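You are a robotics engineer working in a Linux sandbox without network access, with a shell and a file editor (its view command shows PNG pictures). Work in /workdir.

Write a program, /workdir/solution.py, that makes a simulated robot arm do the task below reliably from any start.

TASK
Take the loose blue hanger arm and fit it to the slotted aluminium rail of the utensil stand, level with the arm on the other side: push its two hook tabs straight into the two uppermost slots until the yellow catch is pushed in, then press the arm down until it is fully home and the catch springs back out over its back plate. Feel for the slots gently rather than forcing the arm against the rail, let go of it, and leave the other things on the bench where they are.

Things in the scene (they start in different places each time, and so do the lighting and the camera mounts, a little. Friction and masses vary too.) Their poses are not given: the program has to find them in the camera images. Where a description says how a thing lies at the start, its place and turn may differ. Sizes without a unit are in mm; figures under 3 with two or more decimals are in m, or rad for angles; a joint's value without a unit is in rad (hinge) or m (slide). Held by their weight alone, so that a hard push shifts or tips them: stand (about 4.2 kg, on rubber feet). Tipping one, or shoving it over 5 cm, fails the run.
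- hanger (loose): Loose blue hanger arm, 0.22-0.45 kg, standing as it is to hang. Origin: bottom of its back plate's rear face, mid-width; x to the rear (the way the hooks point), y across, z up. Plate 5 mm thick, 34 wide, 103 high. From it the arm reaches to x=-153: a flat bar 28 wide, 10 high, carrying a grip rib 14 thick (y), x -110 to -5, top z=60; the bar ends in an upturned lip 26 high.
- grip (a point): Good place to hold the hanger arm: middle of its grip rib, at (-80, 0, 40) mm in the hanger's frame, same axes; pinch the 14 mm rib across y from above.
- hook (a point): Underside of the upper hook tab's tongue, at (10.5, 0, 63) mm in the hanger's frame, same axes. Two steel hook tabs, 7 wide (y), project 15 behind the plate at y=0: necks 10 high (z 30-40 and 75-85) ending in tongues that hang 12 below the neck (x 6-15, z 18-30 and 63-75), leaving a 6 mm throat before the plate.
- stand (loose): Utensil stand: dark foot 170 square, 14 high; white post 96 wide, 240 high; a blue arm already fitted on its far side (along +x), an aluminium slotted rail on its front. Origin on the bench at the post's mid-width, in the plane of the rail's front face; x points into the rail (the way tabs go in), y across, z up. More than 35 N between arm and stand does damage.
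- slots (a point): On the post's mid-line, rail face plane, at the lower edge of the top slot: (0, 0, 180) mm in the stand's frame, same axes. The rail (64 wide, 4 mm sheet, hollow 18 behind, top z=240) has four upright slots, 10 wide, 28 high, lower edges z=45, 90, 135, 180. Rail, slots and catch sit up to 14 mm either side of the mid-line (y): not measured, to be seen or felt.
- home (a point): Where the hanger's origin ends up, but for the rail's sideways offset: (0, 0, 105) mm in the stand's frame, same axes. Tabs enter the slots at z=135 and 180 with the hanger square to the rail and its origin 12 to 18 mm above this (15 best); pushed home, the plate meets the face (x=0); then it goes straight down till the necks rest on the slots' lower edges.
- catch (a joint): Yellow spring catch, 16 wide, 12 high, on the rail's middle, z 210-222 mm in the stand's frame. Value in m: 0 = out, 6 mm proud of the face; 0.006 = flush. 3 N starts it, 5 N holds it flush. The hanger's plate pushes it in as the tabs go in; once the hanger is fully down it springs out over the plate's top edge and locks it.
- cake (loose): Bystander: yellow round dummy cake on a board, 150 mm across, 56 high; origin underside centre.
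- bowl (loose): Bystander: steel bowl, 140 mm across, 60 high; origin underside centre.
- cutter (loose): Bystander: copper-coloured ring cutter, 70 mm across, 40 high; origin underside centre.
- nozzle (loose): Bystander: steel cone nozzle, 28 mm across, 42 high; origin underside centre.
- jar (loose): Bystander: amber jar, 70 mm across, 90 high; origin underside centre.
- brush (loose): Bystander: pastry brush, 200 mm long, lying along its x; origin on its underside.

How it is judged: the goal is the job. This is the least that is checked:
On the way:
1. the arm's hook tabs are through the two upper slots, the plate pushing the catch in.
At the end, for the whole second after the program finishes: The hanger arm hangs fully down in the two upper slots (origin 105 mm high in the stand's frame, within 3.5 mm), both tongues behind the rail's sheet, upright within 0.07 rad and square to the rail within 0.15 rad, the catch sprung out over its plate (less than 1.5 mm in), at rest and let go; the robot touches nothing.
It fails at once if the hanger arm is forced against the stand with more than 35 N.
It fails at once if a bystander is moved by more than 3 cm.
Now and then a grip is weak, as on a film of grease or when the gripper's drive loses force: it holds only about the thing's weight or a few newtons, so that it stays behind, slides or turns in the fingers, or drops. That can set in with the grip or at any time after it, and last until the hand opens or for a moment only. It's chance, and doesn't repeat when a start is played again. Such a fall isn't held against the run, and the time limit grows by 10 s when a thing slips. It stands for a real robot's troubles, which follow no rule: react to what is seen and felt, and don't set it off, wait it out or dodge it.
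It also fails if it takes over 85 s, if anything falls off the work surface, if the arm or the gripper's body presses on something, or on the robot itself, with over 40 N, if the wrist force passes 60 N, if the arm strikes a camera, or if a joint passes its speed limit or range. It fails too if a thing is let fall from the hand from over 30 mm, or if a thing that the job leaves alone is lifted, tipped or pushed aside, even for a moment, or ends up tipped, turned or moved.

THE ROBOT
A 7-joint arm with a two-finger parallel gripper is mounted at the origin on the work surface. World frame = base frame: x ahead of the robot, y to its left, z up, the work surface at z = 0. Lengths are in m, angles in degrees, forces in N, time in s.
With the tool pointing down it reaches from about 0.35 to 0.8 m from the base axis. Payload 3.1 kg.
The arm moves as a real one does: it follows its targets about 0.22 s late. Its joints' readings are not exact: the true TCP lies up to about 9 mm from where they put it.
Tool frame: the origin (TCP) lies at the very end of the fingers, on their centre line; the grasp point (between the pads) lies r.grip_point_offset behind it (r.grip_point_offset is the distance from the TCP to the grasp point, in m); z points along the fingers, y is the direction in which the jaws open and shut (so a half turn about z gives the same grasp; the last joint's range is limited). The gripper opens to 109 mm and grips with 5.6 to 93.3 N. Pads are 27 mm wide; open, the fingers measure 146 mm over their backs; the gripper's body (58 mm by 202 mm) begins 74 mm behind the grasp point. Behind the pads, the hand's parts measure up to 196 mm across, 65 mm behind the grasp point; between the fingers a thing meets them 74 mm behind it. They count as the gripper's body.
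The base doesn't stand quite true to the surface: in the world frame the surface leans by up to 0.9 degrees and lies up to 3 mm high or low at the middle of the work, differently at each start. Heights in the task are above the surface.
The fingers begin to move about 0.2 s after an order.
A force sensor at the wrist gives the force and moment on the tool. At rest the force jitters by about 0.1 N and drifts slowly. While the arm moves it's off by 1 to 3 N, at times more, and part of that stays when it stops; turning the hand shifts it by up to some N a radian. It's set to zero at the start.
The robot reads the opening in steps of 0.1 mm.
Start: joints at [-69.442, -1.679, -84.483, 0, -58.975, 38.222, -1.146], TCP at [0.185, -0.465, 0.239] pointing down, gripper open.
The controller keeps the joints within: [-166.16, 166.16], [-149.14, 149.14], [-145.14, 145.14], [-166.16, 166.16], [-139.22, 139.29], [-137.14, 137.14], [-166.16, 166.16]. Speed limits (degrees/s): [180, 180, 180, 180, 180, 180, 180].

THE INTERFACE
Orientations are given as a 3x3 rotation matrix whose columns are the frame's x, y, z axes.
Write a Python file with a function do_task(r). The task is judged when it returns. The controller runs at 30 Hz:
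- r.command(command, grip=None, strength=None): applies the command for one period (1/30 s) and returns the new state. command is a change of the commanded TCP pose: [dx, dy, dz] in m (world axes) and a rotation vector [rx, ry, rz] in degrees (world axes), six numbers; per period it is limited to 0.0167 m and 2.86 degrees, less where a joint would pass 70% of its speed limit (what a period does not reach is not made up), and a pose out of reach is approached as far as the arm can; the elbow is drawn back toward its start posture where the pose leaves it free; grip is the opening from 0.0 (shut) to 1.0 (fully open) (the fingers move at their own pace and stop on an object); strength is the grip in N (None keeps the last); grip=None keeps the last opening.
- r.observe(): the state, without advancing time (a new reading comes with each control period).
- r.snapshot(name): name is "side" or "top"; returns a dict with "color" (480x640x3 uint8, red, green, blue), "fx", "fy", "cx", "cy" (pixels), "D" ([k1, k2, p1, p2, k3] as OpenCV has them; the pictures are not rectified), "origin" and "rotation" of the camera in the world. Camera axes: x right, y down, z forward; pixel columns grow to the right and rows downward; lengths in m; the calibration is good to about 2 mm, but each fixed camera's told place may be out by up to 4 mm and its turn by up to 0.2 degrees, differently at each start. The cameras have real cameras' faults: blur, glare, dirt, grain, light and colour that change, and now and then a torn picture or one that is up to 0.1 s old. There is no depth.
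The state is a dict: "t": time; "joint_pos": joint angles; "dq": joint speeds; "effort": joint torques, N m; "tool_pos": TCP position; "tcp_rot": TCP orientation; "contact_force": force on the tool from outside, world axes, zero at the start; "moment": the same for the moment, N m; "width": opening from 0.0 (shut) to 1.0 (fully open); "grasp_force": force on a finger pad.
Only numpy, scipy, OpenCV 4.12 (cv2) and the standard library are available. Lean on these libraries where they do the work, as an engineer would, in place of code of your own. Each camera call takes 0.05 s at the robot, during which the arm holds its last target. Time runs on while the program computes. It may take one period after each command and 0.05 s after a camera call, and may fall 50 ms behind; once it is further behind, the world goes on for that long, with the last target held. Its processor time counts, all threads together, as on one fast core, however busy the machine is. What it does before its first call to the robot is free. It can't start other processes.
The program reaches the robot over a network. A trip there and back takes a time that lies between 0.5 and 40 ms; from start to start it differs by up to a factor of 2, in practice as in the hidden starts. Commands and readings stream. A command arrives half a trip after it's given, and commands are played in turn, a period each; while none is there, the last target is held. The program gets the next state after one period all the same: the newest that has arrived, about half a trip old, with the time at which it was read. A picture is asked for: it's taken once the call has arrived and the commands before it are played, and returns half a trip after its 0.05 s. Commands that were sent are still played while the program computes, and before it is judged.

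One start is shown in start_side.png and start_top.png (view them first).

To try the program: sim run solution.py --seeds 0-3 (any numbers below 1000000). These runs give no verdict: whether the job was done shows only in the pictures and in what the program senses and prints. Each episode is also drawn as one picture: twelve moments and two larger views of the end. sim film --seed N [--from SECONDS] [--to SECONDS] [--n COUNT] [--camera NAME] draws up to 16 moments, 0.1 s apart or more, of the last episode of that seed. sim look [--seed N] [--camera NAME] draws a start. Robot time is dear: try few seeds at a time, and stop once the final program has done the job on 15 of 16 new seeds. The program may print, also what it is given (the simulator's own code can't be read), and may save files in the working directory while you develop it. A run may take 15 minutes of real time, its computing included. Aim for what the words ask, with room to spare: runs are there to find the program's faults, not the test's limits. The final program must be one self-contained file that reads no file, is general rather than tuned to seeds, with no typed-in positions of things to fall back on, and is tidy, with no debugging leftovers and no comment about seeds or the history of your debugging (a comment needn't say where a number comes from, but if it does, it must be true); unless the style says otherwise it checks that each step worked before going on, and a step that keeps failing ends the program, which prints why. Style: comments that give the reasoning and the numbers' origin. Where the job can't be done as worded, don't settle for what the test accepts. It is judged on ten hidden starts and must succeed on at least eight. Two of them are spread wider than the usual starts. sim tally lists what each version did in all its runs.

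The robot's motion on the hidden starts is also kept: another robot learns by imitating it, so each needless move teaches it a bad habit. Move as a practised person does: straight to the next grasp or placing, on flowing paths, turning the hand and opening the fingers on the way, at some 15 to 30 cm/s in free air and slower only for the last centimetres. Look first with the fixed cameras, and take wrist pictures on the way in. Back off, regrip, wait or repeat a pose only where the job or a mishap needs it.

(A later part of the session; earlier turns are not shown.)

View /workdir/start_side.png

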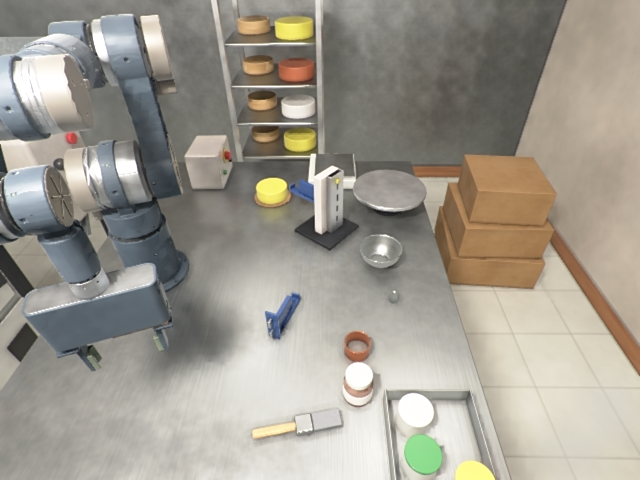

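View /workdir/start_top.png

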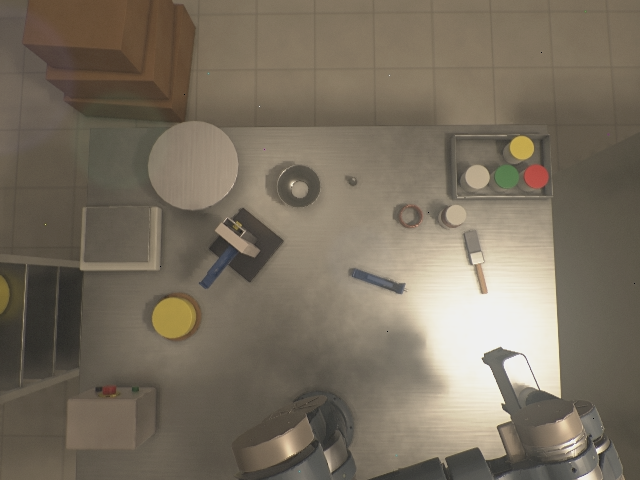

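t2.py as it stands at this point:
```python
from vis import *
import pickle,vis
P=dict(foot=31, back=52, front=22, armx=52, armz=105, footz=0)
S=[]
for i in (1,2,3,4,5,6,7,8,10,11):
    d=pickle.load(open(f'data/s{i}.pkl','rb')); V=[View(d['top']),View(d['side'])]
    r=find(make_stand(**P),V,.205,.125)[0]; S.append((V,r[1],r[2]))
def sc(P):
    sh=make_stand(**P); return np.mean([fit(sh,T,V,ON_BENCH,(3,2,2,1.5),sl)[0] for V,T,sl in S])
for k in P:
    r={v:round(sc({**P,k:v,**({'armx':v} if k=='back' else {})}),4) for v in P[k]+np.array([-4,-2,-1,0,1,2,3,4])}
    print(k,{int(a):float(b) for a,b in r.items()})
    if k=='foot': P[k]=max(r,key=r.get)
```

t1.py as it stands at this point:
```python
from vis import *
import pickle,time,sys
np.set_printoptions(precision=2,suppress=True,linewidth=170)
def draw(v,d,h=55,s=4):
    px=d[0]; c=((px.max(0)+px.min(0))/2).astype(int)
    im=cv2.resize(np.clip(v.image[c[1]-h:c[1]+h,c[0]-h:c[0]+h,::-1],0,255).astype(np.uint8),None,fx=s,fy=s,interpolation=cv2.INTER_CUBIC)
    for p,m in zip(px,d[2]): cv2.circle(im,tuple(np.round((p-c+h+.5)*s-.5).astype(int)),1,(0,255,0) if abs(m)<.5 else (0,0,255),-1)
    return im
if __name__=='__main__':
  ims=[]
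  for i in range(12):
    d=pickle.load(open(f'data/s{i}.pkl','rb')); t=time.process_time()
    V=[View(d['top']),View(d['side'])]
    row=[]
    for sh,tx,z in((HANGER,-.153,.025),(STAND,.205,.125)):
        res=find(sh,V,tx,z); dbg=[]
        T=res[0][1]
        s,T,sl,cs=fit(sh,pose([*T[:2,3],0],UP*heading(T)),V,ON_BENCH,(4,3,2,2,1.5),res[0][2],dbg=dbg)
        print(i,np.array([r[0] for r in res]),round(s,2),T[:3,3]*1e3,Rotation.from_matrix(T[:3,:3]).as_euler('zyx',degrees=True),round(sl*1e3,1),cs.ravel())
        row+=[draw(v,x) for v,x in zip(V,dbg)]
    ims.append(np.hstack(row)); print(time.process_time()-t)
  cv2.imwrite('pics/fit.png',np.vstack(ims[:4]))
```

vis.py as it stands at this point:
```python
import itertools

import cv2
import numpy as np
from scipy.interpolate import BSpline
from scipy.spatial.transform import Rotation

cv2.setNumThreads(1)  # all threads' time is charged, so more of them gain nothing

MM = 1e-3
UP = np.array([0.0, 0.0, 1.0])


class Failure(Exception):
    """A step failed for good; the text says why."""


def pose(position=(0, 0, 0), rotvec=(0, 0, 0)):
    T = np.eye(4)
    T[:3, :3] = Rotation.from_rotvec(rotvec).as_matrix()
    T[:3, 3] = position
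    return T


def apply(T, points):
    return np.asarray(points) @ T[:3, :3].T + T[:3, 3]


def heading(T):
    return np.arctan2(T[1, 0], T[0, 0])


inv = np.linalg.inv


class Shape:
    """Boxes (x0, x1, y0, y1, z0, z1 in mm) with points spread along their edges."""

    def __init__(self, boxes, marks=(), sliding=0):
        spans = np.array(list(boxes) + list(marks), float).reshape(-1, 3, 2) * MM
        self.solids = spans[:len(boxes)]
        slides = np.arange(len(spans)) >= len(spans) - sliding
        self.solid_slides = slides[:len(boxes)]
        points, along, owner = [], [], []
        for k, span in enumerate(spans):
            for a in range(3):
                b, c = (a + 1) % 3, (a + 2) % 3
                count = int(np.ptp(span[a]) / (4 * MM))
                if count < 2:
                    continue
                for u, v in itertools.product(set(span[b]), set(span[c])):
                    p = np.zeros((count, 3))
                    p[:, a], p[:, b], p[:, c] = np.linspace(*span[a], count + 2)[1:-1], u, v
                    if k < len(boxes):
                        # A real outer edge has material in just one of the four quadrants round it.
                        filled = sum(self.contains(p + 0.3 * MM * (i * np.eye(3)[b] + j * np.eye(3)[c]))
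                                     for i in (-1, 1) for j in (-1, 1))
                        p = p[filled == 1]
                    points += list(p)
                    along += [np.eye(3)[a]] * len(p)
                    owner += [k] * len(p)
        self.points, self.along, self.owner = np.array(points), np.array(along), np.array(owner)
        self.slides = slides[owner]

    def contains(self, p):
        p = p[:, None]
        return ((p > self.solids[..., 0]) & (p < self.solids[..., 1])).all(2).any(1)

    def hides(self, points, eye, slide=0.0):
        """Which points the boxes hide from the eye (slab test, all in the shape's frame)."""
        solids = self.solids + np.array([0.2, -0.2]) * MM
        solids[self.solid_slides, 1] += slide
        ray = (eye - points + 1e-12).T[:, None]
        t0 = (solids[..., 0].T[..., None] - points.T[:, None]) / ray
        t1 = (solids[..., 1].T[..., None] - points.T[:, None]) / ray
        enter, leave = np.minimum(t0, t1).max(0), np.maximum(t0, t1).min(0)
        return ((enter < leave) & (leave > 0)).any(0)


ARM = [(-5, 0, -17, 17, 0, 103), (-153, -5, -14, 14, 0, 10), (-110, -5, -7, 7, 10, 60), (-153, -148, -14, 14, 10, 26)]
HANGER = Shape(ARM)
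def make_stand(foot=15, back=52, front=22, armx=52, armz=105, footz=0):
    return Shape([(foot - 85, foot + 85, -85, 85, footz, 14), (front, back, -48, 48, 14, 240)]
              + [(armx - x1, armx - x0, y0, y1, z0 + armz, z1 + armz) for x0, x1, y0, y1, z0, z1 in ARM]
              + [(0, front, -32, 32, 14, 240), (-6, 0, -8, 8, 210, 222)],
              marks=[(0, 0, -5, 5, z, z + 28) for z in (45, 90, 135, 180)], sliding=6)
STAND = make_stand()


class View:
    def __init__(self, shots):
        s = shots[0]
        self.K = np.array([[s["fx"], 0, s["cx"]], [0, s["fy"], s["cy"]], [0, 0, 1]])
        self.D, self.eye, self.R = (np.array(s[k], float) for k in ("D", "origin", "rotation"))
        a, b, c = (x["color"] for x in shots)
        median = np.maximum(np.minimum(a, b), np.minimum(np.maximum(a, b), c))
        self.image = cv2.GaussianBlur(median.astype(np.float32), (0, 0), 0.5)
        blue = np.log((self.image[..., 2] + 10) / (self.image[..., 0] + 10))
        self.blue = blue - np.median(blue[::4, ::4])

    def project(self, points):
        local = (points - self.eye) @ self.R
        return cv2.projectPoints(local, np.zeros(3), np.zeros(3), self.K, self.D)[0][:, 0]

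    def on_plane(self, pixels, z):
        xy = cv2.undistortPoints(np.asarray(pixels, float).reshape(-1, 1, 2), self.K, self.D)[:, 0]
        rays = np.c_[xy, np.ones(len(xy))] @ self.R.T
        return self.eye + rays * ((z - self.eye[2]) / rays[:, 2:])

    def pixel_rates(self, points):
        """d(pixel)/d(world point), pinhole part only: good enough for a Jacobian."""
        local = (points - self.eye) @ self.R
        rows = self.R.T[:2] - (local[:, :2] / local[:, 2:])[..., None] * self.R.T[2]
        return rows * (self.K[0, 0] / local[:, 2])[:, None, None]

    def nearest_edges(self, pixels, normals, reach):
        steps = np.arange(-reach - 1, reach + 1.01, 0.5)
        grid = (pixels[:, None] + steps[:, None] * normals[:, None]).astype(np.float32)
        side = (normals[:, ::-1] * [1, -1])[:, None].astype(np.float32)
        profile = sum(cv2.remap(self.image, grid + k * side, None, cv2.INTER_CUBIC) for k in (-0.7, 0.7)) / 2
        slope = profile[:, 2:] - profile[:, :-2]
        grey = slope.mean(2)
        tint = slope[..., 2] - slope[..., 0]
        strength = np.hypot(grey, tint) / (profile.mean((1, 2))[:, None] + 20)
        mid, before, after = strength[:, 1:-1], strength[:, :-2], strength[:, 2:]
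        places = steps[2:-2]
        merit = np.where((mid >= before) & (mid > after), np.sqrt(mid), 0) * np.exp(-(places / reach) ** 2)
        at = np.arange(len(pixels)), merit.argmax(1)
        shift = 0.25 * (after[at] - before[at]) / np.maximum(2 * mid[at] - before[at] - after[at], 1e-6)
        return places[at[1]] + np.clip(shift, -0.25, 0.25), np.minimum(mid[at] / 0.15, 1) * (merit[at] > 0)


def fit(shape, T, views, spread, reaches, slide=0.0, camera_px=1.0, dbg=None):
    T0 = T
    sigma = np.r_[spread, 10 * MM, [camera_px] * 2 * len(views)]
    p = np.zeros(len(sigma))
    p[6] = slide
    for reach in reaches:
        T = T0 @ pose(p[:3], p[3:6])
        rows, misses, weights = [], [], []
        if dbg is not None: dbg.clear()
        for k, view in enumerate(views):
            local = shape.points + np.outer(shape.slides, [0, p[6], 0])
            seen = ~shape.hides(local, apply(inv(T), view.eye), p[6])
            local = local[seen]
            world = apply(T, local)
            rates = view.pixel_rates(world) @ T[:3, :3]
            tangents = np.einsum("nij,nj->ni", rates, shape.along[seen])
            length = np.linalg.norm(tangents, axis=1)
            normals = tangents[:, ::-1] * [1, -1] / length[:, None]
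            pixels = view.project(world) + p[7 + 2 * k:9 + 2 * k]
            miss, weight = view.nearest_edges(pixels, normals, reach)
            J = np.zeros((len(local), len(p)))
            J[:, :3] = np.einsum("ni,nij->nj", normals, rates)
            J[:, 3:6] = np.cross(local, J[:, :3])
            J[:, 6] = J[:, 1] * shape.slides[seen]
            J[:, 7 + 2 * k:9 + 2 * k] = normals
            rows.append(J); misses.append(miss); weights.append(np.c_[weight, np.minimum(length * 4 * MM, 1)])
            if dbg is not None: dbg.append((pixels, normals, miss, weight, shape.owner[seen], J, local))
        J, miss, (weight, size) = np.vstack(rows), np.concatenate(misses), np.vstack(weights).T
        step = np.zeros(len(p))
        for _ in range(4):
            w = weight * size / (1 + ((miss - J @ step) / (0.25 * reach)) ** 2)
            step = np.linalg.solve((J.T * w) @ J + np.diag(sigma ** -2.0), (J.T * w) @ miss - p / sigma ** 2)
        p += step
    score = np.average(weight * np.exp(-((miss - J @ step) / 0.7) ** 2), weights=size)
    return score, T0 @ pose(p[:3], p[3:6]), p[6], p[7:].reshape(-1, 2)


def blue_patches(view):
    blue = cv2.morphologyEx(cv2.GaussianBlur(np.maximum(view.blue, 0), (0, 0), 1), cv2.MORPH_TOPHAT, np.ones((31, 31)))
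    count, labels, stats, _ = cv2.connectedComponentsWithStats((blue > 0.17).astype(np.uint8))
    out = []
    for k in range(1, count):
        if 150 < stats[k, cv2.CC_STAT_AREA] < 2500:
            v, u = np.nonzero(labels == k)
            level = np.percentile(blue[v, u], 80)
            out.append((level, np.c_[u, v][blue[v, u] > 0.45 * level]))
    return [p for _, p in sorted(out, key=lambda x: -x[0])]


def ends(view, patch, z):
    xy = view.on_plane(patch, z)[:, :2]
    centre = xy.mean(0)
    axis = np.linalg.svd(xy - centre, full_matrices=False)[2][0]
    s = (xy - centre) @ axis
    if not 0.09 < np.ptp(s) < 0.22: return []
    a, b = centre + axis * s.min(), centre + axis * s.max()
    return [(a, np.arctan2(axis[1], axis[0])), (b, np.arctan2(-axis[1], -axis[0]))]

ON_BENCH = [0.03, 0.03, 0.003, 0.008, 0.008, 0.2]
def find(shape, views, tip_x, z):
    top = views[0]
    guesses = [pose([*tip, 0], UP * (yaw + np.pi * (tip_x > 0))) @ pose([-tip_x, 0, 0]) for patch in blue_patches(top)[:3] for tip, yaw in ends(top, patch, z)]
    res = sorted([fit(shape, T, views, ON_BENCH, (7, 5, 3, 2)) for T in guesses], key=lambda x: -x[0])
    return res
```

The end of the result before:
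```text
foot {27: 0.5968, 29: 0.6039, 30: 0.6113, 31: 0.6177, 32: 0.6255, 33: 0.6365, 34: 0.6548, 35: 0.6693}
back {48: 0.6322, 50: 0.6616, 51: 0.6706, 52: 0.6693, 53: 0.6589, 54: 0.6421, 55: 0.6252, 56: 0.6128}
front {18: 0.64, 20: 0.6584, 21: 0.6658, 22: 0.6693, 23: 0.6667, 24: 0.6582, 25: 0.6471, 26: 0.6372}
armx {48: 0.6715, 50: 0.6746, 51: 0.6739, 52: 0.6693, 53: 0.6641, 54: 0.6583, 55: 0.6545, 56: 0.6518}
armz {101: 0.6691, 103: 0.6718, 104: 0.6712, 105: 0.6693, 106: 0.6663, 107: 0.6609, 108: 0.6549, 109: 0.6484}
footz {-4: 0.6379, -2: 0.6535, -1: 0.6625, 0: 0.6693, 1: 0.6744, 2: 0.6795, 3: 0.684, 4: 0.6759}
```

```bash
cd /workdir; sed -i 's/P=dict(foot=31.*/P=dict(foot=37, back=52, front=22, armx=52, armz=105, footz=3)/' t2.py; OMP_NUM_THREADS=1 python3 t2.py
```

```text
foot {33: 0.6508, 35: 0.6835, 36: 0.694, 37: 0.7001, 38: 0.7008, 39: 0.6955, 40: 0.6862, 41: 0.6736}
back {48: 0.6483, 50: 0.6794, 51: 0.6952, 52: 0.7008, 53: 0.6952, 54: 0.6789, 55: 0.6598, 56: 0.6448}
front {18: 0.6645, 20: 0.6843, 21: 0.6943, 22: 0.7008, 23: 0.7011, 24: 0.6941, 25: 0.6836, 26: 0.6738}
armx {48: 0.696, 50: 0.6986, 51: 0.7013, 52: 0.7008, 53: 0.6985, 54: 0.6909, 55: 0.6842, 56: 0.6806}
armz {101: 0.6848, 103: 0.6947, 104: 0.6983, 105: 0.7008, 106: 0.7015, 107: 0.7008, 108: 0.6981, 109: 0.6944}
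footz {-1: 0.6789, 1: 0.6942, 2: 0.6987, 3: 0.7008, 4: 0.6994, 5: 0.6963, 6: 0.6902, 7: 0.6852}
```

```bash
cd /workdir; python3 - <<'E'
s=open('vis.py').read()
s=s.replace("foot=15, back=52, front=22, armx=52, armz=105, footz=0","foot=37, back=52, front=22, armx=52, armz=105, footz=3")
s=s.replace("pose([-tip_x, 0, 0]) for patch in blue_patches(top)[:3] for tip, yaw in ends(top, patch, z)]","pose([-tip_x+dx, 0, 0]) for patch in blue_patches(top)[:3] for tip, yaw in ends(top, patch, z) for dx in ((0,.02,.04) if tip_x>0 else (0,))]")
open('vis.py','w').write(s)
E
OMP_NUM_THREADS=1 python3 t1.py | awk 'NR%3==2' | cut -c1-200
cat > rec.py <<'E'

import pickle as _pk, hashlib as _h
class _Rec:
    def __init__(s,r): s.r=r; s.grip_point_offset=r.grip_point_offset; s.log=[]; s.shots=[]; s.MotionError=r.MotionError
    def observe(s): return s.r.observe()
    def command(s,c,grip=None,strength=None):
        st=s.r.command(c,grip=grip,strength=strength); s.log.append((np.array(c,float),grip,st)); return st
    def snapshot(s,n):
        x=s.r.snapshot(n); s.shots.append((n,s.r.observe(),x)); return x
_task=do_task
NOTES={}
def do_task(r):
    R=_Rec(r); s0=r.observe()
    try: _task(R)
    finally:
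        k=_h.md5(R.shots[0][2]['color'].tobytes()).hexdigest()[:8]; print('KEY',k)
        _pk.dump(dict(s0=s0,log=R.log,shots=R.shots,notes=NOTES),open('/workdir/data/r_%s.pkl'%k,'wb'))
E
cat > go.sh <<'E'
#!/bin/bash
# go.sh seeds files...
S=$1; shift; cat "$@" rec.py > dev.py; sim run dev.py --seeds $S > last.log; grep -v -e KEY -e printed: last.log
awk '/^seed/{s=$2; sub(":","",s)} /KEY/{print "mv data/r_"$2".pkl data/run"s".pkl"}' last.log | bash
E
chmod +x go.sh
cat > exp1.py <<'E'

np.set_printoptions(precision=2,suppress=True,linewidth=170)
def do_task(r):
    s=r.observe()
    cmd=np.eye(4); cmd[:3,:3]=s['tcp_rot']; cmd[:3,3]=s['tool_pos']
    def send(T,**k):
        nonlocal cmd,s
        d=np.r_[T[:3,3]-cmd[:3,3],Rotation.from_matrix(T[:3,:3]@cmd[:3,:3].T).as_rotvec(degrees=True)]
        s=r.command(d,**k); cmd=T.copy()
    def move(T,via=(),dur=2,t0=0,**k):
        P=np.array([cmd[:3,3],*via,T[:3,3]]); n=len(P)
        B=BSpline([0]*n+[1]*n,P,n-1); R0=cmd[:3,:3].copy(); rv=Rotation.from_matrix(T[:3,:3]@R0.T).as_rotvec()
        for u in np.linspace(0,1,int(dur*30)+1)[1:]:
            w=u*u*(3-2*u); v=np.clip((u-t0)/(1-t0),0,1);X=np.eye(4); X[:3,3]=B(w); X[:3,:3]=Rotation.from_rotvec(rv*v*v*(3-2*v)).as_matrix()@R0; send(X,**k)
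    def wait(t,**k):
        for _ in range(int(t*30)): send(cmd,**k)
    def look(): return [View([r.snapshot(n) for _ in range(3)]) for n in('top','side')]
    def rep(n): print(n,round(s['t'],2),(s['tool_pos']-cmd[:3,3])*1e3,Rotation.from_matrix(s['tcp_rot']@cmd[:3,:3].T).as_rotvec(degrees=True),s['joint_pos'],s['contact_force'],s['moment'],round(s['width']*109,1),round(s['grasp_force'],1))
    V=look()
    H=find(HANGER,V,-.153,.025)[0][1]; _,S,sl,cs=find(STAND,V,.205,.125)[0]
    H=pose(H[:3,3],UP*heading(H))
    G=[pose([-.065,0,.04-r.grip_point_offset],v) for v in([np.pi,0,0],[0,np.pi,0])]
    G=max(G,key=lambda g:np.cos(heading(H@g)-np.radians(150)))
    T=H@G
    move(T,[T[:3,3]+UP*.2,T[:3,3]+UP*.15],3,grip=.5); wait(.6); rep('down')
    off=s['tool_pos']-cmd[:3,3]
    move(pose(-off)@T,dur=.4); wait(.5);rep('corr')
    wait(1.2,grip=0,strength=60); rep('closed'); look()
    T=pose(-off)@S@pose([-.04,sl,.12])@G
    move(T,[cmd[:3,3]+UP*.2,T[:3,3]-S[:3,0]*.05],3,t0=.2); wait(1); rep('pre'); look()
    NOTES.update(S=S,sl=sl,G=G,cs=cs,H=H)
    move(pose(S[:3,1]*.014)@cmd,dur=.6); wait(.6)
    f0=s['contact_force']
    for i in range(130):
        send(pose(S[:3,0]*.01/30)@cmd)
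        if (s['contact_force']-f0)@S[:3,0]<-4: break
    wait(1); rep('touch'); look()
    move(pose(-S[:3,0]*.01)@cmd,dur=1.5); wait(.5); rep('back')
E
./go.sh 1,4 vis.py exp1.py
```

```text
0 [0.64 0.57 0.33 0.23 0.18 0.17 0.17 0.17 0.14 0.14 0.14 0.11] 0.65 [605.31 134.53   1.31] [117.67   0.13   0.27] 9.6 [ 0.2  -0.64 -0.71 -0.04]
1 [0.72 0.51 0.3  0.3  0.29 0.19 0.14 0.13 0.13 0.12 0.09 0.08] 0.72 [676.85 145.28  -2.2 ] [144.26   0.72  -0.08] -4.5 [-0.9   1.28  1.17  1.6 ]
2 [0.69 0.49 0.36 0.25 0.25 0.18 0.17 0.17 0.17 0.16 0.16 0.15 0.09 0.09 0.09 0.09 0.09 0.07] 0.71 [635.34 176.89  -1.28] [120.1   -0.04   0.42] 3.9 [ 1.22  0.25  0.26 -0.57]
3 [0.67 0.53 0.31 0.25 0.25 0.19 0.18 0.16 0.16 0.15 0.15 0.14] 0.67 [581.39 244.18  -2.94] [134.05  -0.59  -0.06] -9.2 [0.46 0.06 0.44 0.52]
4 [0.64 0.52 0.27 0.27 0.25 0.24 0.2  0.2  0.19 0.19 0.19 0.17] 0.65 [529.97 181.74   0.74] [119.23   0.51  -0.1 ] 3.9 [-0.49 -0.09 -0.46  0.29]
5 [0.72 0.61 0.34 0.25 0.23 0.21 0.12 0.12 0.1  0.08 0.08 0.08] 0.75 [529.96 172.99  -0.05] [125.39   0.07   0.61] -11.0 [ 0.72 -0.12 -0.29 -0.74]
6 [0.69 0.42 0.33 0.26 0.25 0.23 0.23 0.22 0.22 0.21 0.2  0.19] 0.7 [468.63 116.47   0.56] [128.08   0.5    0.03] 13.0 [ 0.68  0.8   0.63 -0.77]
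7 [0.64 0.43 0.26 0.25 0.23 0.22 0.16 0.16 0.15 0.15 0.15 0.14] 0.65 [642.44 194.     2.67] [140.95  -0.29   0.41] -9.5 [-0.04 -0.42 -0.35 -0.65]
8 [0.68 0.45 0.3  0.27 0.21 0.2  0.16 0.15 0.15 0.13 0.12 0.11] 0.69 [543.54 172.18  -2.33] [139.91   0.22  -0.04] 10.3 [ 0.19  0.16 -0.19  0.14]
9 [0.68 0.55 0.39 0.22 0.2  0.19 0.14 0.13 0.13 0.12 0.12 0.11] 0.71 [501.3  279.5   -2.37] [139.65   0.62  -0.39] 8.2 [ 0.66 -0.95 -1.88 -0.05]
10 [0.74 0.58 0.32 0.21 0.21 0.18 0.15 0.14 0.14 0.14 0.11 0.11] 0.74 [698.99 102.3    2.58] [121.34   0.61   0.28] 1.7 [-0.29 -0.49 -0.71 -0.32]
11 [0.71 0.34 0.29 0.21 0.21 0.16 0.15 0.15 0.13 0.13 0.12 0.11] 0.72 [568.7  117.22   0.12] [143.16  -0.24  -0.35] -7.0 [0.12 0.84 1.02 0.31]
seed 1: ran (19.88 s, 0.33 s of it while the program computed)
  peaks (forces smoothed over 0.04 s; joint_speed as a share of its limit): {'wrist_N': 11.11, 'joint_speed': 0.37}
    down 4.33 [ 2.18 -6.95 10.06] [ 0.13 -1.25 -0.01] [-24.07  22.31 -83.41   0.66 -44.28  28.92 -35.46] [ 0.46  3.16 -0.32] [ 0.07  0.06 -0.05] 54.4 0.0
    corr 5.22 [ 2.12 -7.05  9.9 ] [ 0.14 -1.24 -0.01] [-23.56  22.35 -84.6    0.66 -44.13  27.84 -34.96] [ 0.61  2.98 -0.02] [ 0.06  0.06 -0.05] 54.4 0.0
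    closed 6.42 [ 2.37 -6.94  9.89] [ 0.13 -1.28 -0.01] [-23.54  22.36 -84.59   0.66 -44.2   27.74 -34.94] [1.69 2.39 2.06] [-0.03 -0.15 -0.06] 13.8 59.9
    pre 10.82 [ 1.94 -6.72  9.73] [ 0.8   0.94 -0.01] [   5.3    52.3   -33.46    0.83  -31.68   64.16 -138.88] [-3.22  2.8  -4.21] [ 0.   -0.06 -0.01] 13.8 59.9
    touch 16.17 [ 5.66 -8.61 10.56] [ 0.76  0.42 -0.1 ] [   5.74   45.27  -42.48    0.74  -35.16   58.17 -138.39] [ 4.39 -3.92 -4.73] [-1.2  -1.45  0.07] 13.8 59.9
    back 18.57 [ 1.92 -6.69  9.81] [ 0.82  0.94 -0.01] [   5.35   46.97  -40.33    0.84  -34.58   59.71 -138.85] [-3.53  2.6  -3.79] [ 0.01 -0.04 -0.02] 13.8 59.9
seed 4: ran (20.81 s, 0.34 s of it while the program computed)
  peaks (forces smoothed over 0.04 s; joint_speed as a share of its limit): {'wrist_N': 11.56, 'joint_speed': 0.47}
    down 4.33 [ 0.42 -2.3   4.33] [ 0.44 -0.42 -0.  ] [ -12.17    7.12 -100.88    0.55  -49.65   22.04  -69.92] [3.09 0.27 0.08] [ 0.02 -0.07 -0.03] 54.4 0.0
    corr 5.22 [ 0.3  -2.49  4.12] [ 0.45 -0.4  -0.01] [ -11.95    7.36 -101.22    0.55  -49.4    21.72  -69.7 ] [ 3.2   0.68 -0.02] [ 0.04 -0.06 -0.03] 54.4 0.0
    closed 6.42 [ 0.4  -2.51  4.11] [ 0.45 -0.42 -0.01] [ -11.95    7.36 -101.22    0.55  -49.39   21.72  -69.7 ] [ 2.72 -0.21  2.42] [-0.11  0.01 -0.04] 13.8 59.9
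    pre 10.82 [ 0.13 -2.52  3.79] [-0.57 -0.18 -0.01] [  8.21  15.58 -77.52  -0.67 -49.84  37.53  69.1 ] [ 0.06 -0.18 -3.43] [ 0.03 -0.   -0.  ] 13.8 59.9
    touch 17.1 [ 2.03 -4.9   4.26] [-0.72 -0.42 -0.05] [ 11.1   11.39 -81.93  -0.83 -51.63  35.36  72.05] [  3.92 -10.32  -4.42] [-2.05 -0.81  0.14] 13.8 59.9
    back 19.49 [ 0.2  -2.31  4.  ] [-0.56 -0.21  0.  ] [ 10.26  11.89 -81.42  -0.64 -51.47  35.68  71.15] [ 0.24 -0.06 -3.39] [ 0.03  0.   -0.  ] 13.8 59.9
seed 1 drawn, picture: /workdir/pics/film_14_1.png
seed 4 drawn, picture: /workdir/pics/film_14_4.png
2 run
```

```bash
cd /workdir; python3 -c "import matplotlib" ; cat > a1.py <<'E'
from vis import *
import pickle
np.set_printoptions(precision=2,suppress=True,linewidth=190)
ims=[]
for sd in (1,4):
    d=pickle.load(open(f'data/run{sd}.pkl','rb')); S=d['notes']['S']; R=S[:3,:3]
    c=np.cumsum([l[0][:3] for l in d['log']],0)+[.185,-.465,.239]
    for i,l in enumerate(d['log']):
        s=l[2]
        if sd==1 and (i<6 or i%6==0) or sd==4 and i<3: print(round(s['t'],2),(c[i]-S[:3,3])@R*1e3,(s['tool_pos']-c[i])@R*1e3,s['contact_force']@R,s['moment']@R*10,round(s['width']*109,1),round(s['grasp_force'],1))
    sh=[x[2] for x in d['shots']]
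    ims.append(np.hstack([sh[k]['color'][...,::-1] for k in (9,12,15)]))
cv2.imwrite('pics/a.png',np.vstack(ims))
E
python3 a1.py
```

View /workdir/pics/a.png

```text
0.76 [ 44.89 783.9  233.16] [  6.25  -4.55 -10.52] [ 0.5  -0.25 -0.55] [-0.2  -0.22  0.02] 109.0 0.0
0.79 [ 44.36 782.57 233.17] [  6.73  -3.18 -10.47] [ 0.35 -0.33 -0.34] [-0.1  -0.08  0.02] 109.0 0.0
0.82 [ 43.48 780.4  233.18] [  7.57  -0.98 -10.43] [ 0.22 -0.17 -0.35] [-0.11 -0.05  0.01] 109.0 0.0
0.86 [ 42.28 777.4  233.19] [  8.76   2.04 -10.42] [ 0.3  -0.19 -0.29] [-0.08 -0.21 -0.03] 109.0 0.0
0.89 [ 40.76 773.61 233.2 ] [ 10.3    5.78 -10.46] [ 0.28 -0.03 -0.49] [ 0.14 -0.32  0.06] 109.0 0.0
0.93 [ 38.94 769.06 233.22] [ 12.05  10.12 -10.47] [ 0.98  0.45 -0.94] [ 0.57 -0.65 -0.  ] 109.0 0.0
0.96 [ 36.83 763.79 233.22] [ 13.75  14.69 -10.14] [ 0.95  0.2  -1.48] [ 0.59 -0.91 -0.02] 108.2 0.0
1.16 [ 19.04 719.42 233.02] [19.22 44.22 -2.3 ] [ 0.93  1.76 -0.85] [ 0.82 -0.73 -0.02] 74.1 0.0
1.36 [ -4.72 660.15 231.77] [25.75 63.34  0.19] [ 0.23 -0.1   0.09] [ 0.18 -0.81 -0.03] 54.9 0.0
1.56 [-30.61 595.61 228.5 ] [29.56 71.8   2.83] [ 1.14 -0.25  0.2 ] [-0.16 -0.97 -0.14] 54.6 0.0
1.76 [-55.32 534.05 222.2 ] [28.59 70.95  5.76] [ 0.65  0.   -0.21] [-0.38 -0.27 -0.15] 54.4 0.0
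1.96 [-76.51 481.3  211.98] [25.44 62.48  9.81] [ 0.05 -1.35 -0.43] [-0.54 -0.42 -0.18] 54.4 0.0
2.16 [-92.99 440.39 197.26] [20.88 49.4  14.4 ] [-0.23 -2.76 -0.75] [-0.75 -0.41 -0.08] 54.4 0.0
2.36 [-104.56  411.77  177.94] [16.06 35.2  19.13] [ 0.07 -2.09  0.53] [-0.95 -0.33 -0.17] 54.4 0.0
2.56 [-111.84  393.93  154.51] [12.19 22.44 23.48] [ 0.56 -3.   -0.88] [-0.8  -0.36 -0.2 ] 54.4 0.0
2.76 [-115.86  384.24  128.16] [ 8.07 12.33 27.37] [ 0.64 -1.86  1.21] [-0.74 -0.52 -0.27] 54.4 0.0
2.96 [-117.78  379.8   100.78] [ 5.06  5.54 29.33] [ 1.25 -1.59 -0.03] [-0.63 -0.74 -0.44] 54.4 0.0
3.16 [-118.58  378.15   74.87] [ 3.65  1.75 28.08] [-0.09 -2.52 -0.15] [-0.44 -0.61 -0.27] 54.4 0.0
3.36 [-118.89  377.65   53.38] [ 3.13  0.09 23.55] [ 1.81 -2.13 -0.46] [-0.35 -0.76 -0.5 ] 54.4 0.0
3.56 [-119.03  377.5    39.35] [ 3.13 -0.52 15.53] [ 1.31 -2.39 -0.9 ] [-0.35 -0.77 -0.44] 54.4 0.0
3.76 [-119.06  377.46   35.36] [ 2.44 -1.28  5.11] [ 1.17 -3.18 -1.18] [-0.29 -0.74 -0.49] 54.4 0.0
3.96 [-119.06  377.46   35.36] [ 0.77 -0.88  0.78] [ 1.53 -2.78 -0.33] [-0.15 -0.91 -0.51] 54.4 0.0
4.16 [-119.06  377.46   35.36] [ 0.06 -0.49  0.23] [ 1.4  -2.86 -0.15] [-0.2  -0.77 -0.62] 54.4 0.0
4.36 [-118.95  377.37   35.16] [ 0.   -0.27 -0.03] [ 1.52 -3.   -0.32] [-0.29 -0.85 -0.53] 54.4 0.0
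4.56 [-115.48  374.67   29.08] [-3.5   2.43  5.44] [ 1.21 -2.98  0.16] [-0.32 -0.73 -0.46] 54.4 0.0
4.76 [-113.32  373.     25.29] [-2.11  2.48  3.86] [ 0.89 -2.76  0.05] [-0.3  -0.9  -0.52] 54.4 0.0
4.96 [-113.32  373.     25.29] [0.33 0.21 0.02] [ 1.38 -2.37 -0.28] [-0.3  -0.98 -0.33] 54.4 0.0
5.16 [-113.32  373.     25.29] [ 0.1  -0.26 -0.28] [ 1.1  -2.68 -0.04] [-0.2  -0.8  -0.36] 54.4 0.0
5.36 [-113.32  373.     25.29] [ 0.04 -0.32 -0.37] [ 1.31 -2.87  0.06] [-0.15 -0.91 -0.43] 54.4 0.0
5.56 [-113.32  373.     25.29] [-0.02 -0.39 -0.37] [ 1.08 -2.84  0.1 ] [-0.21 -0.86 -0.39] 39.1 0.0
5.76 [-113.32  373.     25.29] [-0.17 -0.54 -0.34] [ 1.24 -3.86 -1.07] [-1.7  -1.31 -0.44] 13.8 59.9
5.96 [-113.32  373.     25.29] [-0.1  -0.48 -0.37] [ 0.64 -2.67  0.63] [ 0.17 -0.24 -0.5 ] 13.8 59.9
6.16 [-113.32  373.     25.29] [-0.11 -0.51 -0.36] [ 0.11 -2.74  1.21] [-0.1   0.74 -0.55] 13.8 59.9
6.36 [-113.32  373.     25.29] [-0.06 -0.49 -0.36] [ 0.15 -2.91  1.74] [-0.48  1.09 -0.55] 13.8 59.9
6.96 [-113.29  372.99   28.71] [ 0.06 -0.46 -3.79] [-0.01 -2.92  3.15] [-1.02  2.08 -0.48] 13.8 59.9
7.16 [-113.29  371.87   44.9 ] [  3.56   1.38 -19.47] [ 1.72 -3.18 -5.29] [ 0.42 -1.03 -0.4 ] 13.8 59.9
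7.36 [-113.74  365.92   69.84] [  2.14   5.87 -28.18] [ 1.54 -1.78 -3.93] [ 0.44 -0.59 -0.44] 13.8 59.9
7.56 [-115.11  350.68   97.82] [  1.79  15.15 -31.1 ] [ 1.44 -1.72 -4.65] [ 0.84 -1.61 -0.46] 13.8 59.9
7.76 [-117.61  323.04  123.72] [  2.4   28.31 -29.83] [ 0.57 -1.18 -2.84] [ 1.03 -1.42 -0.53] 13.8 59.9
7.96 [-121.01  282.56  143.94] [  2.56  43.03 -22.98] [ 1.3  -3.29 -3.15] [ 1.02 -1.09 -0.51] 13.8 59.9
8.16 [-124.69  231.79  156.8 ] [  4.02  56.1  -15.38] [ 0.89 -2.59 -4.38] [ 1.02 -1.31 -0.61] 13.8 59.9
8.36 [-127.73  175.76  162.49] [ 3.22 63.26 -7.25] [ 2.76 -2.15 -3.97] [ 0.88 -0.89 -0.48] 13.8 59.9
8.56 [-129.2   120.75  162.58] [ 1.85 63.53 -1.07] [ 3.38 -3.15 -4.34] [ 0.49 -0.63 -0.62] 13.8 59.9
8.76 [-128.4    72.79  159.37] [-0.16 56.78  2.32] [ 2.25 -3.29 -4.2 ] [ 0.04 -0.18 -0.58] 13.8 59.9
8.96 [-125.13   36.2   155.16] [-2.2  44.72  2.72] [ 4.22 -2.44 -4.22] [-0.4   0.02 -0.52] 13.8 59.9
9.16 [-119.87   12.61  151.64] [-3.73 30.2   1.08] [ 4.18 -2.43 -3.73] [-0.67  0.39 -0.38] 13.8 59.9
9.36 [-113.75    0.64  149.56] [-3.91 16.2  -1.26] [ 4.01 -1.19 -4.22] [-0.97  0.3  -0.37] 13.8 59.9
9.56 [-108.34   -3.4   148.8 ] [-3.21  6.43 -2.93] [ 4.23 -1.9  -3.88] [-0.81  0.46 -0.27] 13.8 59.9
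9.76 [-105.36   -3.96  148.69] [-1.09  1.19 -3.14] [ 4.33 -0.52 -3.61] [-0.51  0.05 -0.21] 13.8 59.9
9.96 [-105.14   -3.96  148.69] [ 1.9  -0.15 -4.13] [ 4.52 -0.15 -4.62] [-0.46  0.03 -0.18] 13.8 59.9
10.16 [-105.14   -3.96  148.69] [ 0.88 -0.5  -1.57] [ 3.82 -0.05 -3.66] [-0.27  0.64 -0.17] 13.8 59.9
10.36 [-105.14   -3.96  148.69] [ 0.78 -0.57 -0.72] [ 4.01 -0.28 -4.25] [-0.28  0.39 -0.16] 13.8 59.9
10.56 [-105.14   -3.96  148.69] [ 0.76 -0.63 -0.65] [ 4.   -0.34 -4.34] [-0.34  0.4  -0.07] 13.8 59.9
10.76 [-105.14   -3.96  148.69] [ 0.58 -0.54 -0.5 ] [ 4.23 -0.32 -4.46] [-0.33  0.39 -0.16] 13.8 59.9
11.37 [-105.14   -2.19  148.69] [ 0.33 -2.03 -0.52] [ 3.93 -0.65 -4.21] [-0.44  0.41 -0.13] 13.8 59.9
11.57 [-105.14    4.2   148.69] [ 0.51 -6.62 -0.67] [ 4.03 -0.73 -4.6 ] [-0.88  0.45 -0.11] 13.8 59.9
11.77 [-105.14    9.56  148.69] [ 0.22 -6.38 -0.18] [ 4.16 -0.59 -4.06] [-0.36  0.25 -0.13] 13.8 59.9
11.97 [-105.14   10.04  148.69] [ 0.01 -1.76  0.15] [ 3.67 -0.06 -3.98] [-0.03  0.4  -0.17] 13.8 59.9
12.17 [-105.14   10.04  148.69] [ 0.33 -0.64 -0.47] [ 4.16 -0.43 -4.29] [-0.41  0.31 -0.07] 13.8 59.9
12.37 [-105.14   10.04  148.69] [ 0.43 -0.46 -0.64] [ 4.19 -0.41 -4.07] [-0.41  0.42 -0.16] 13.8 59.9
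12.57 [-103.8    10.04  148.69] [-0.95 -0.33 -0.54] [ 4.06 -0.48 -3.78] [-0.46  0.48 -0.04] 13.8 59.9
12.77 [-101.8    10.04  148.69] [-2.21  0.27 -0.61] [ 4.42 -0.09 -3.74] [-0.33  0.36 -0.14] 13.8 59.9
12.97 [-99.8   10.04 148.69] [-2.6   0.33 -0.32] [ 4.12 -0.59 -3.94] [-0.4   0.41 -0.11] 13.8 59.9
13.17 [-97.8   10.04 148.69] [-2.09 -0.14 -0.44] [ 4.36 -0.52 -3.81] [-0.36  0.39 -0.14] 13.8 59.9
13.37 [-95.8   10.04 148.69] [-2.03 -0.26 -0.4 ] [ 3.93 -0.65 -3.82] [-0.35  0.39 -0.11] 13.8 59.9
13.57 [-93.8   10.04 148.69] [-2.04 -0.25 -0.43] [ 3.93 -0.44 -3.92] [-0.47  0.3  -0.2 ] 13.8 59.9
13.77 [-91.8   10.04 148.69] [-2.03 -0.25 -0.43] [ 3.92 -0.68 -4.32] [-0.43  0.24 -0.14] 13.8 59.9
13.97 [-89.8   10.04 148.69] [-2.03 -0.2  -0.44] [ 4.37 -0.42 -4.46] [-0.56  0.35 -0.06] 13.8 59.9
14.17 [-87.8   10.04 148.69] [-2.08 -0.21 -0.45] [ 3.89 -0.52 -3.74] [-0.38  0.3  -0.12] 13.8 59.9
14.37 [-85.8   10.04 148.69] [-2.09 -0.19 -0.45] [ 4.3  -0.25 -4.21] [-0.45  0.35 -0.15] 13.8 59.9
14.57 [-83.8   10.04 148.69] [-2.09 -0.2  -0.41] [ 4.35 -0.19 -4.3 ] [-0.36  0.37 -0.21] 13.8 59.9
14.77 [-81.8   10.04 148.69] [-1.97 -0.29 -0.47] [ 4.02 -0.56 -4.21] [-0.45  0.37 -0.14] 13.8 59.9
14.97 [-79.8   10.04 148.69] [-1.96 -0.32 -0.43] [ 4.19 -0.28 -4.08] [-0.39  0.43 -0.22] 13.8 59.9
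15.17 [-77.8   10.04 148.69] [-3.72 -0.65 -0.14] [-0.63  0.44 -4.82] [0.54 9.59 0.26] 13.8 59.9
15.37 [-77.8   10.04 148.69] [-3.69 -1.01  0.29] [-5.06  0.84 -5.35] [ 1.42 17.55  0.54] 13.8 59.9
15.57 [-77.8   10.04 148.69] [-3.69 -1.09  0.41] [-5.55  0.72 -5.46] [ 1.49 18.6   0.61] 13.8 59.9
15.77 [-77.8   10.04 148.69] [-3.68 -1.1   0.42] [-5.74  0.57 -5.14] [ 1.5  18.77  0.58] 13.8 59.9
15.97 [-77.8   10.04 148.69] [-3.65 -1.09  0.38] [-5.62  0.59 -4.97] [ 1.36 18.74  0.56] 13.8 59.9
16.17 [-77.8   10.04 148.69] [-3.65 -1.06  0.35] [-5.89  0.58 -4.68] [ 1.26 18.73  0.49] 13.8 59.9
16.77 [-78.29  10.04 148.69] [-3.17 -1.06  0.34] [-5.87  0.76 -4.59] [ 1.13 18.87  0.33] 13.8 59.9
16.97 [-79.56  10.04 148.69] [-1.95 -1.12  0.49] [-5.4   1.04 -5.75] [ 1.51 18.8   0.27] 13.8 59.9
17.17 [-81.32  10.04 148.69] [-0.22 -1.52  0.84] [-3.29  0.62 -4.69] [ 0.96 14.19  0.34] 13.8 59.9
17.37 [-83.3   10.04 148.69] [ 1.8  -1.49  0.62] [-1.29  0.2  -4.26] [0.48 9.58 0.11] 13.8 59.9
17.57 [-85.21  10.04 148.69] [ 3.74 -1.06  0.12] [ 2.99 -0.65 -3.79] [-0.93  2.49 -0.35] 13.8 59.9
17.77 [-86.76  10.04 148.69] [ 3.53 -0.26 -1.12] [ 4.5  -0.32 -4.25] [-0.5   0.55 -0.06] 13.8 59.9
17.97 [-87.68  10.04 148.69] [ 1.92 -0.46 -0.49] [ 4.24 -0.65 -4.07] [-0.47  0.46 -0.2 ] 13.8 59.9
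18.17 [-87.8   10.04 148.69] [ 1.01 -0.42 -0.61] [ 4.26 -0.25 -4.04] [-0.47  0.35 -0.21] 13.8 59.9
18.37 [-87.8   10.04 148.69] [ 0.65 -0.53 -0.46] [ 4.05 -0.28 -3.84] [-0.46  0.4  -0.12] 13.8 59.9
18.57 [-87.8   10.04 148.69] [ 0.5  -0.44 -0.45] [ 4.35 -0.08 -3.83] [-0.34  0.29 -0.17] 13.8 59.9
0.76 [-395.74  617.79  232.3 ] [ 2.42 -0.63 -4.45] [-0.07 -0.1  -0.16] [-0.07  0.01 -0.06] 109.0 0.0
0.79 [-395.16  616.33  232.29] [ 1.84  0.82 -4.44] [-0.01 -0.2  -0.01] [-0.03  0.03 -0.06] 109.0 0.0
0.82 [-394.2   613.92  232.27] [ 0.9   3.24 -4.44] [-0.2  -0.02  0.06] [-0.01  0.04 -0.06] 109.0 0.0
Traceback (most recent call last):
  File "<string>", line 1, in <module>
    import matplotlib
ModuleNotFoundError: No module named 'matplotlib'
```

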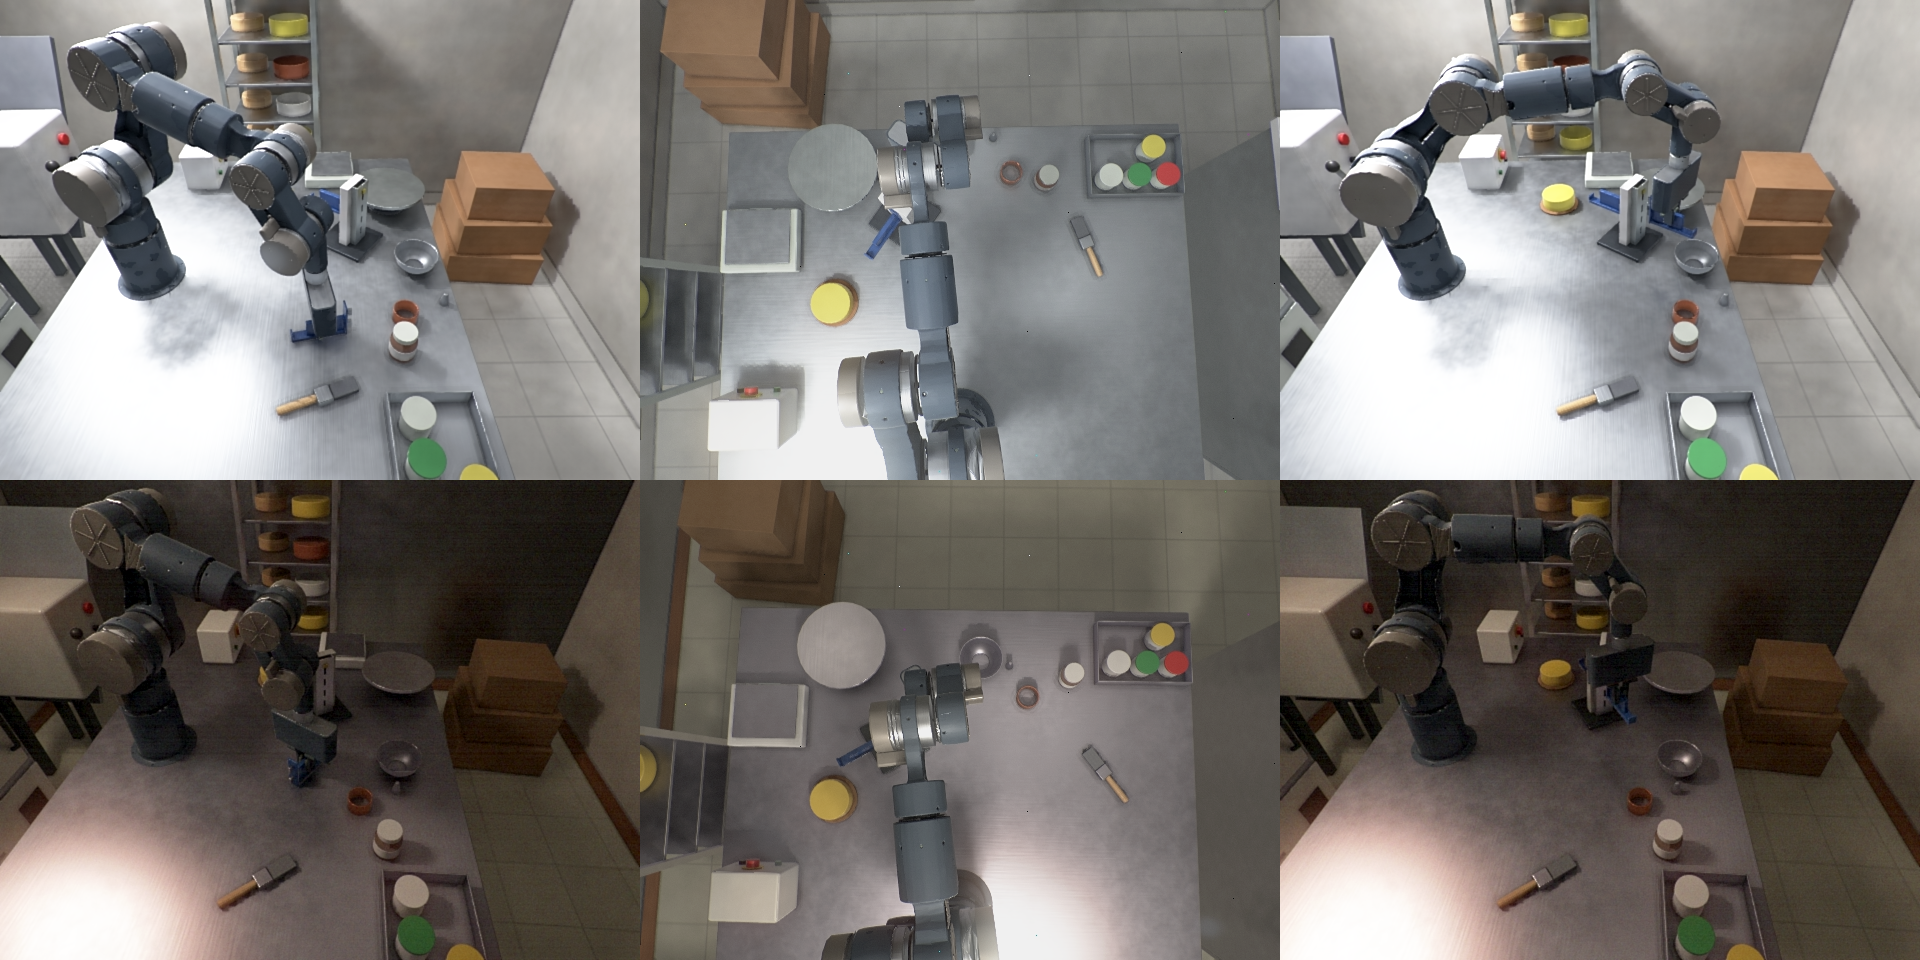

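```bash
cd /workdir; python3 - <<'E'
s=open('vis.py').read()
s=s.replace("camera_px=1.0, dbg=None","camera_px=1.0, tool=None, dbg=None")
s=s.replace("            local = local[seen]\n","            if tool is not None:\n                seen &= ~HAND.hides(apply(inv(tool) @ T, local), apply(inv(tool), view.eye))\n            local = local[seen]\n")
s=s.replace("STAND = make_stand()","STAND = make_stand()\nHAND = Shape([(-36, 36, -108, 108, -170, -74), (-19, 19, -32, 32, -80, 5)])")
open('vis.py','w').write(s)
E
cat > a2.py <<'E'
from vis import *
from t1 import draw
import pickle
ims=[]
for sd in (1,4):
    d=pickle.load(open(f'data/run{sd}.pkl','rb')); N=d['notes']; S=N['S'];row=[]
    for k in (9,15,21):
        v=View([x[2] for x in d['shots'][k:k+3]]); s=d['shots'][k+1][1]; v.K[:2,2]+=N['cs'][1]
        T=np.eye(4);T[:3,:3]=s['tcp_rot'];T[:3,3]=s['tool_pos']; H0=T@inv(N['G']); dbg=[]
        sc,H,_,_=fit(HANGER,H0,[v],[.006,.006,.003,.01,.01,.01],(4,3,2,2,1.5,1.5),camera_px=1e-3,tool=T,dbg=dbg)
        E=inv(H0)@H
        print(sd,round(sc,2),E[:3,3]*1e3,Rotation.from_matrix(E[:3,:3]).as_rotvec(degrees=True),(inv(S)@H)[:3,3]*1e3)
        if sd==4:v.image*=2.5
        row.append(draw(v,dbg[0],40,7))
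    ims.append(np.hstack(row))
cv2.imwrite('pics/a.png',np.vstack(ims))
E
python3 a2.py
```

View /workdir/pics/a.png

```text
1 0.7 [-0.69 -2.06  1.4 ] [ 0.12  0.88 -0.17] [-159.35  326.32    0.09]
1 0.64 [3.5  0.35 0.23] [-0.12  0.57  0.45] [-35.76  -3.94 121.41]
1 0.66 [ 3.58 -0.17  0.31] [-0.13  0.48  0.41] [-12.49   8.52 121.77]
4 0.7 [-1.31  0.84  0.19] [ 0.05 -0.04  0.02] [-246.94  222.52   -5.32]
4 0.65 [-2.63 -0.68 -0.54] [ 0.13 -0.07  0.08] [-42.95   3.15 118.41]
4 0.65 [-3.32 -1.3  -0.7 ] [-0.   -0.03  0.01] [ -9.83  16.05 118.37]
```

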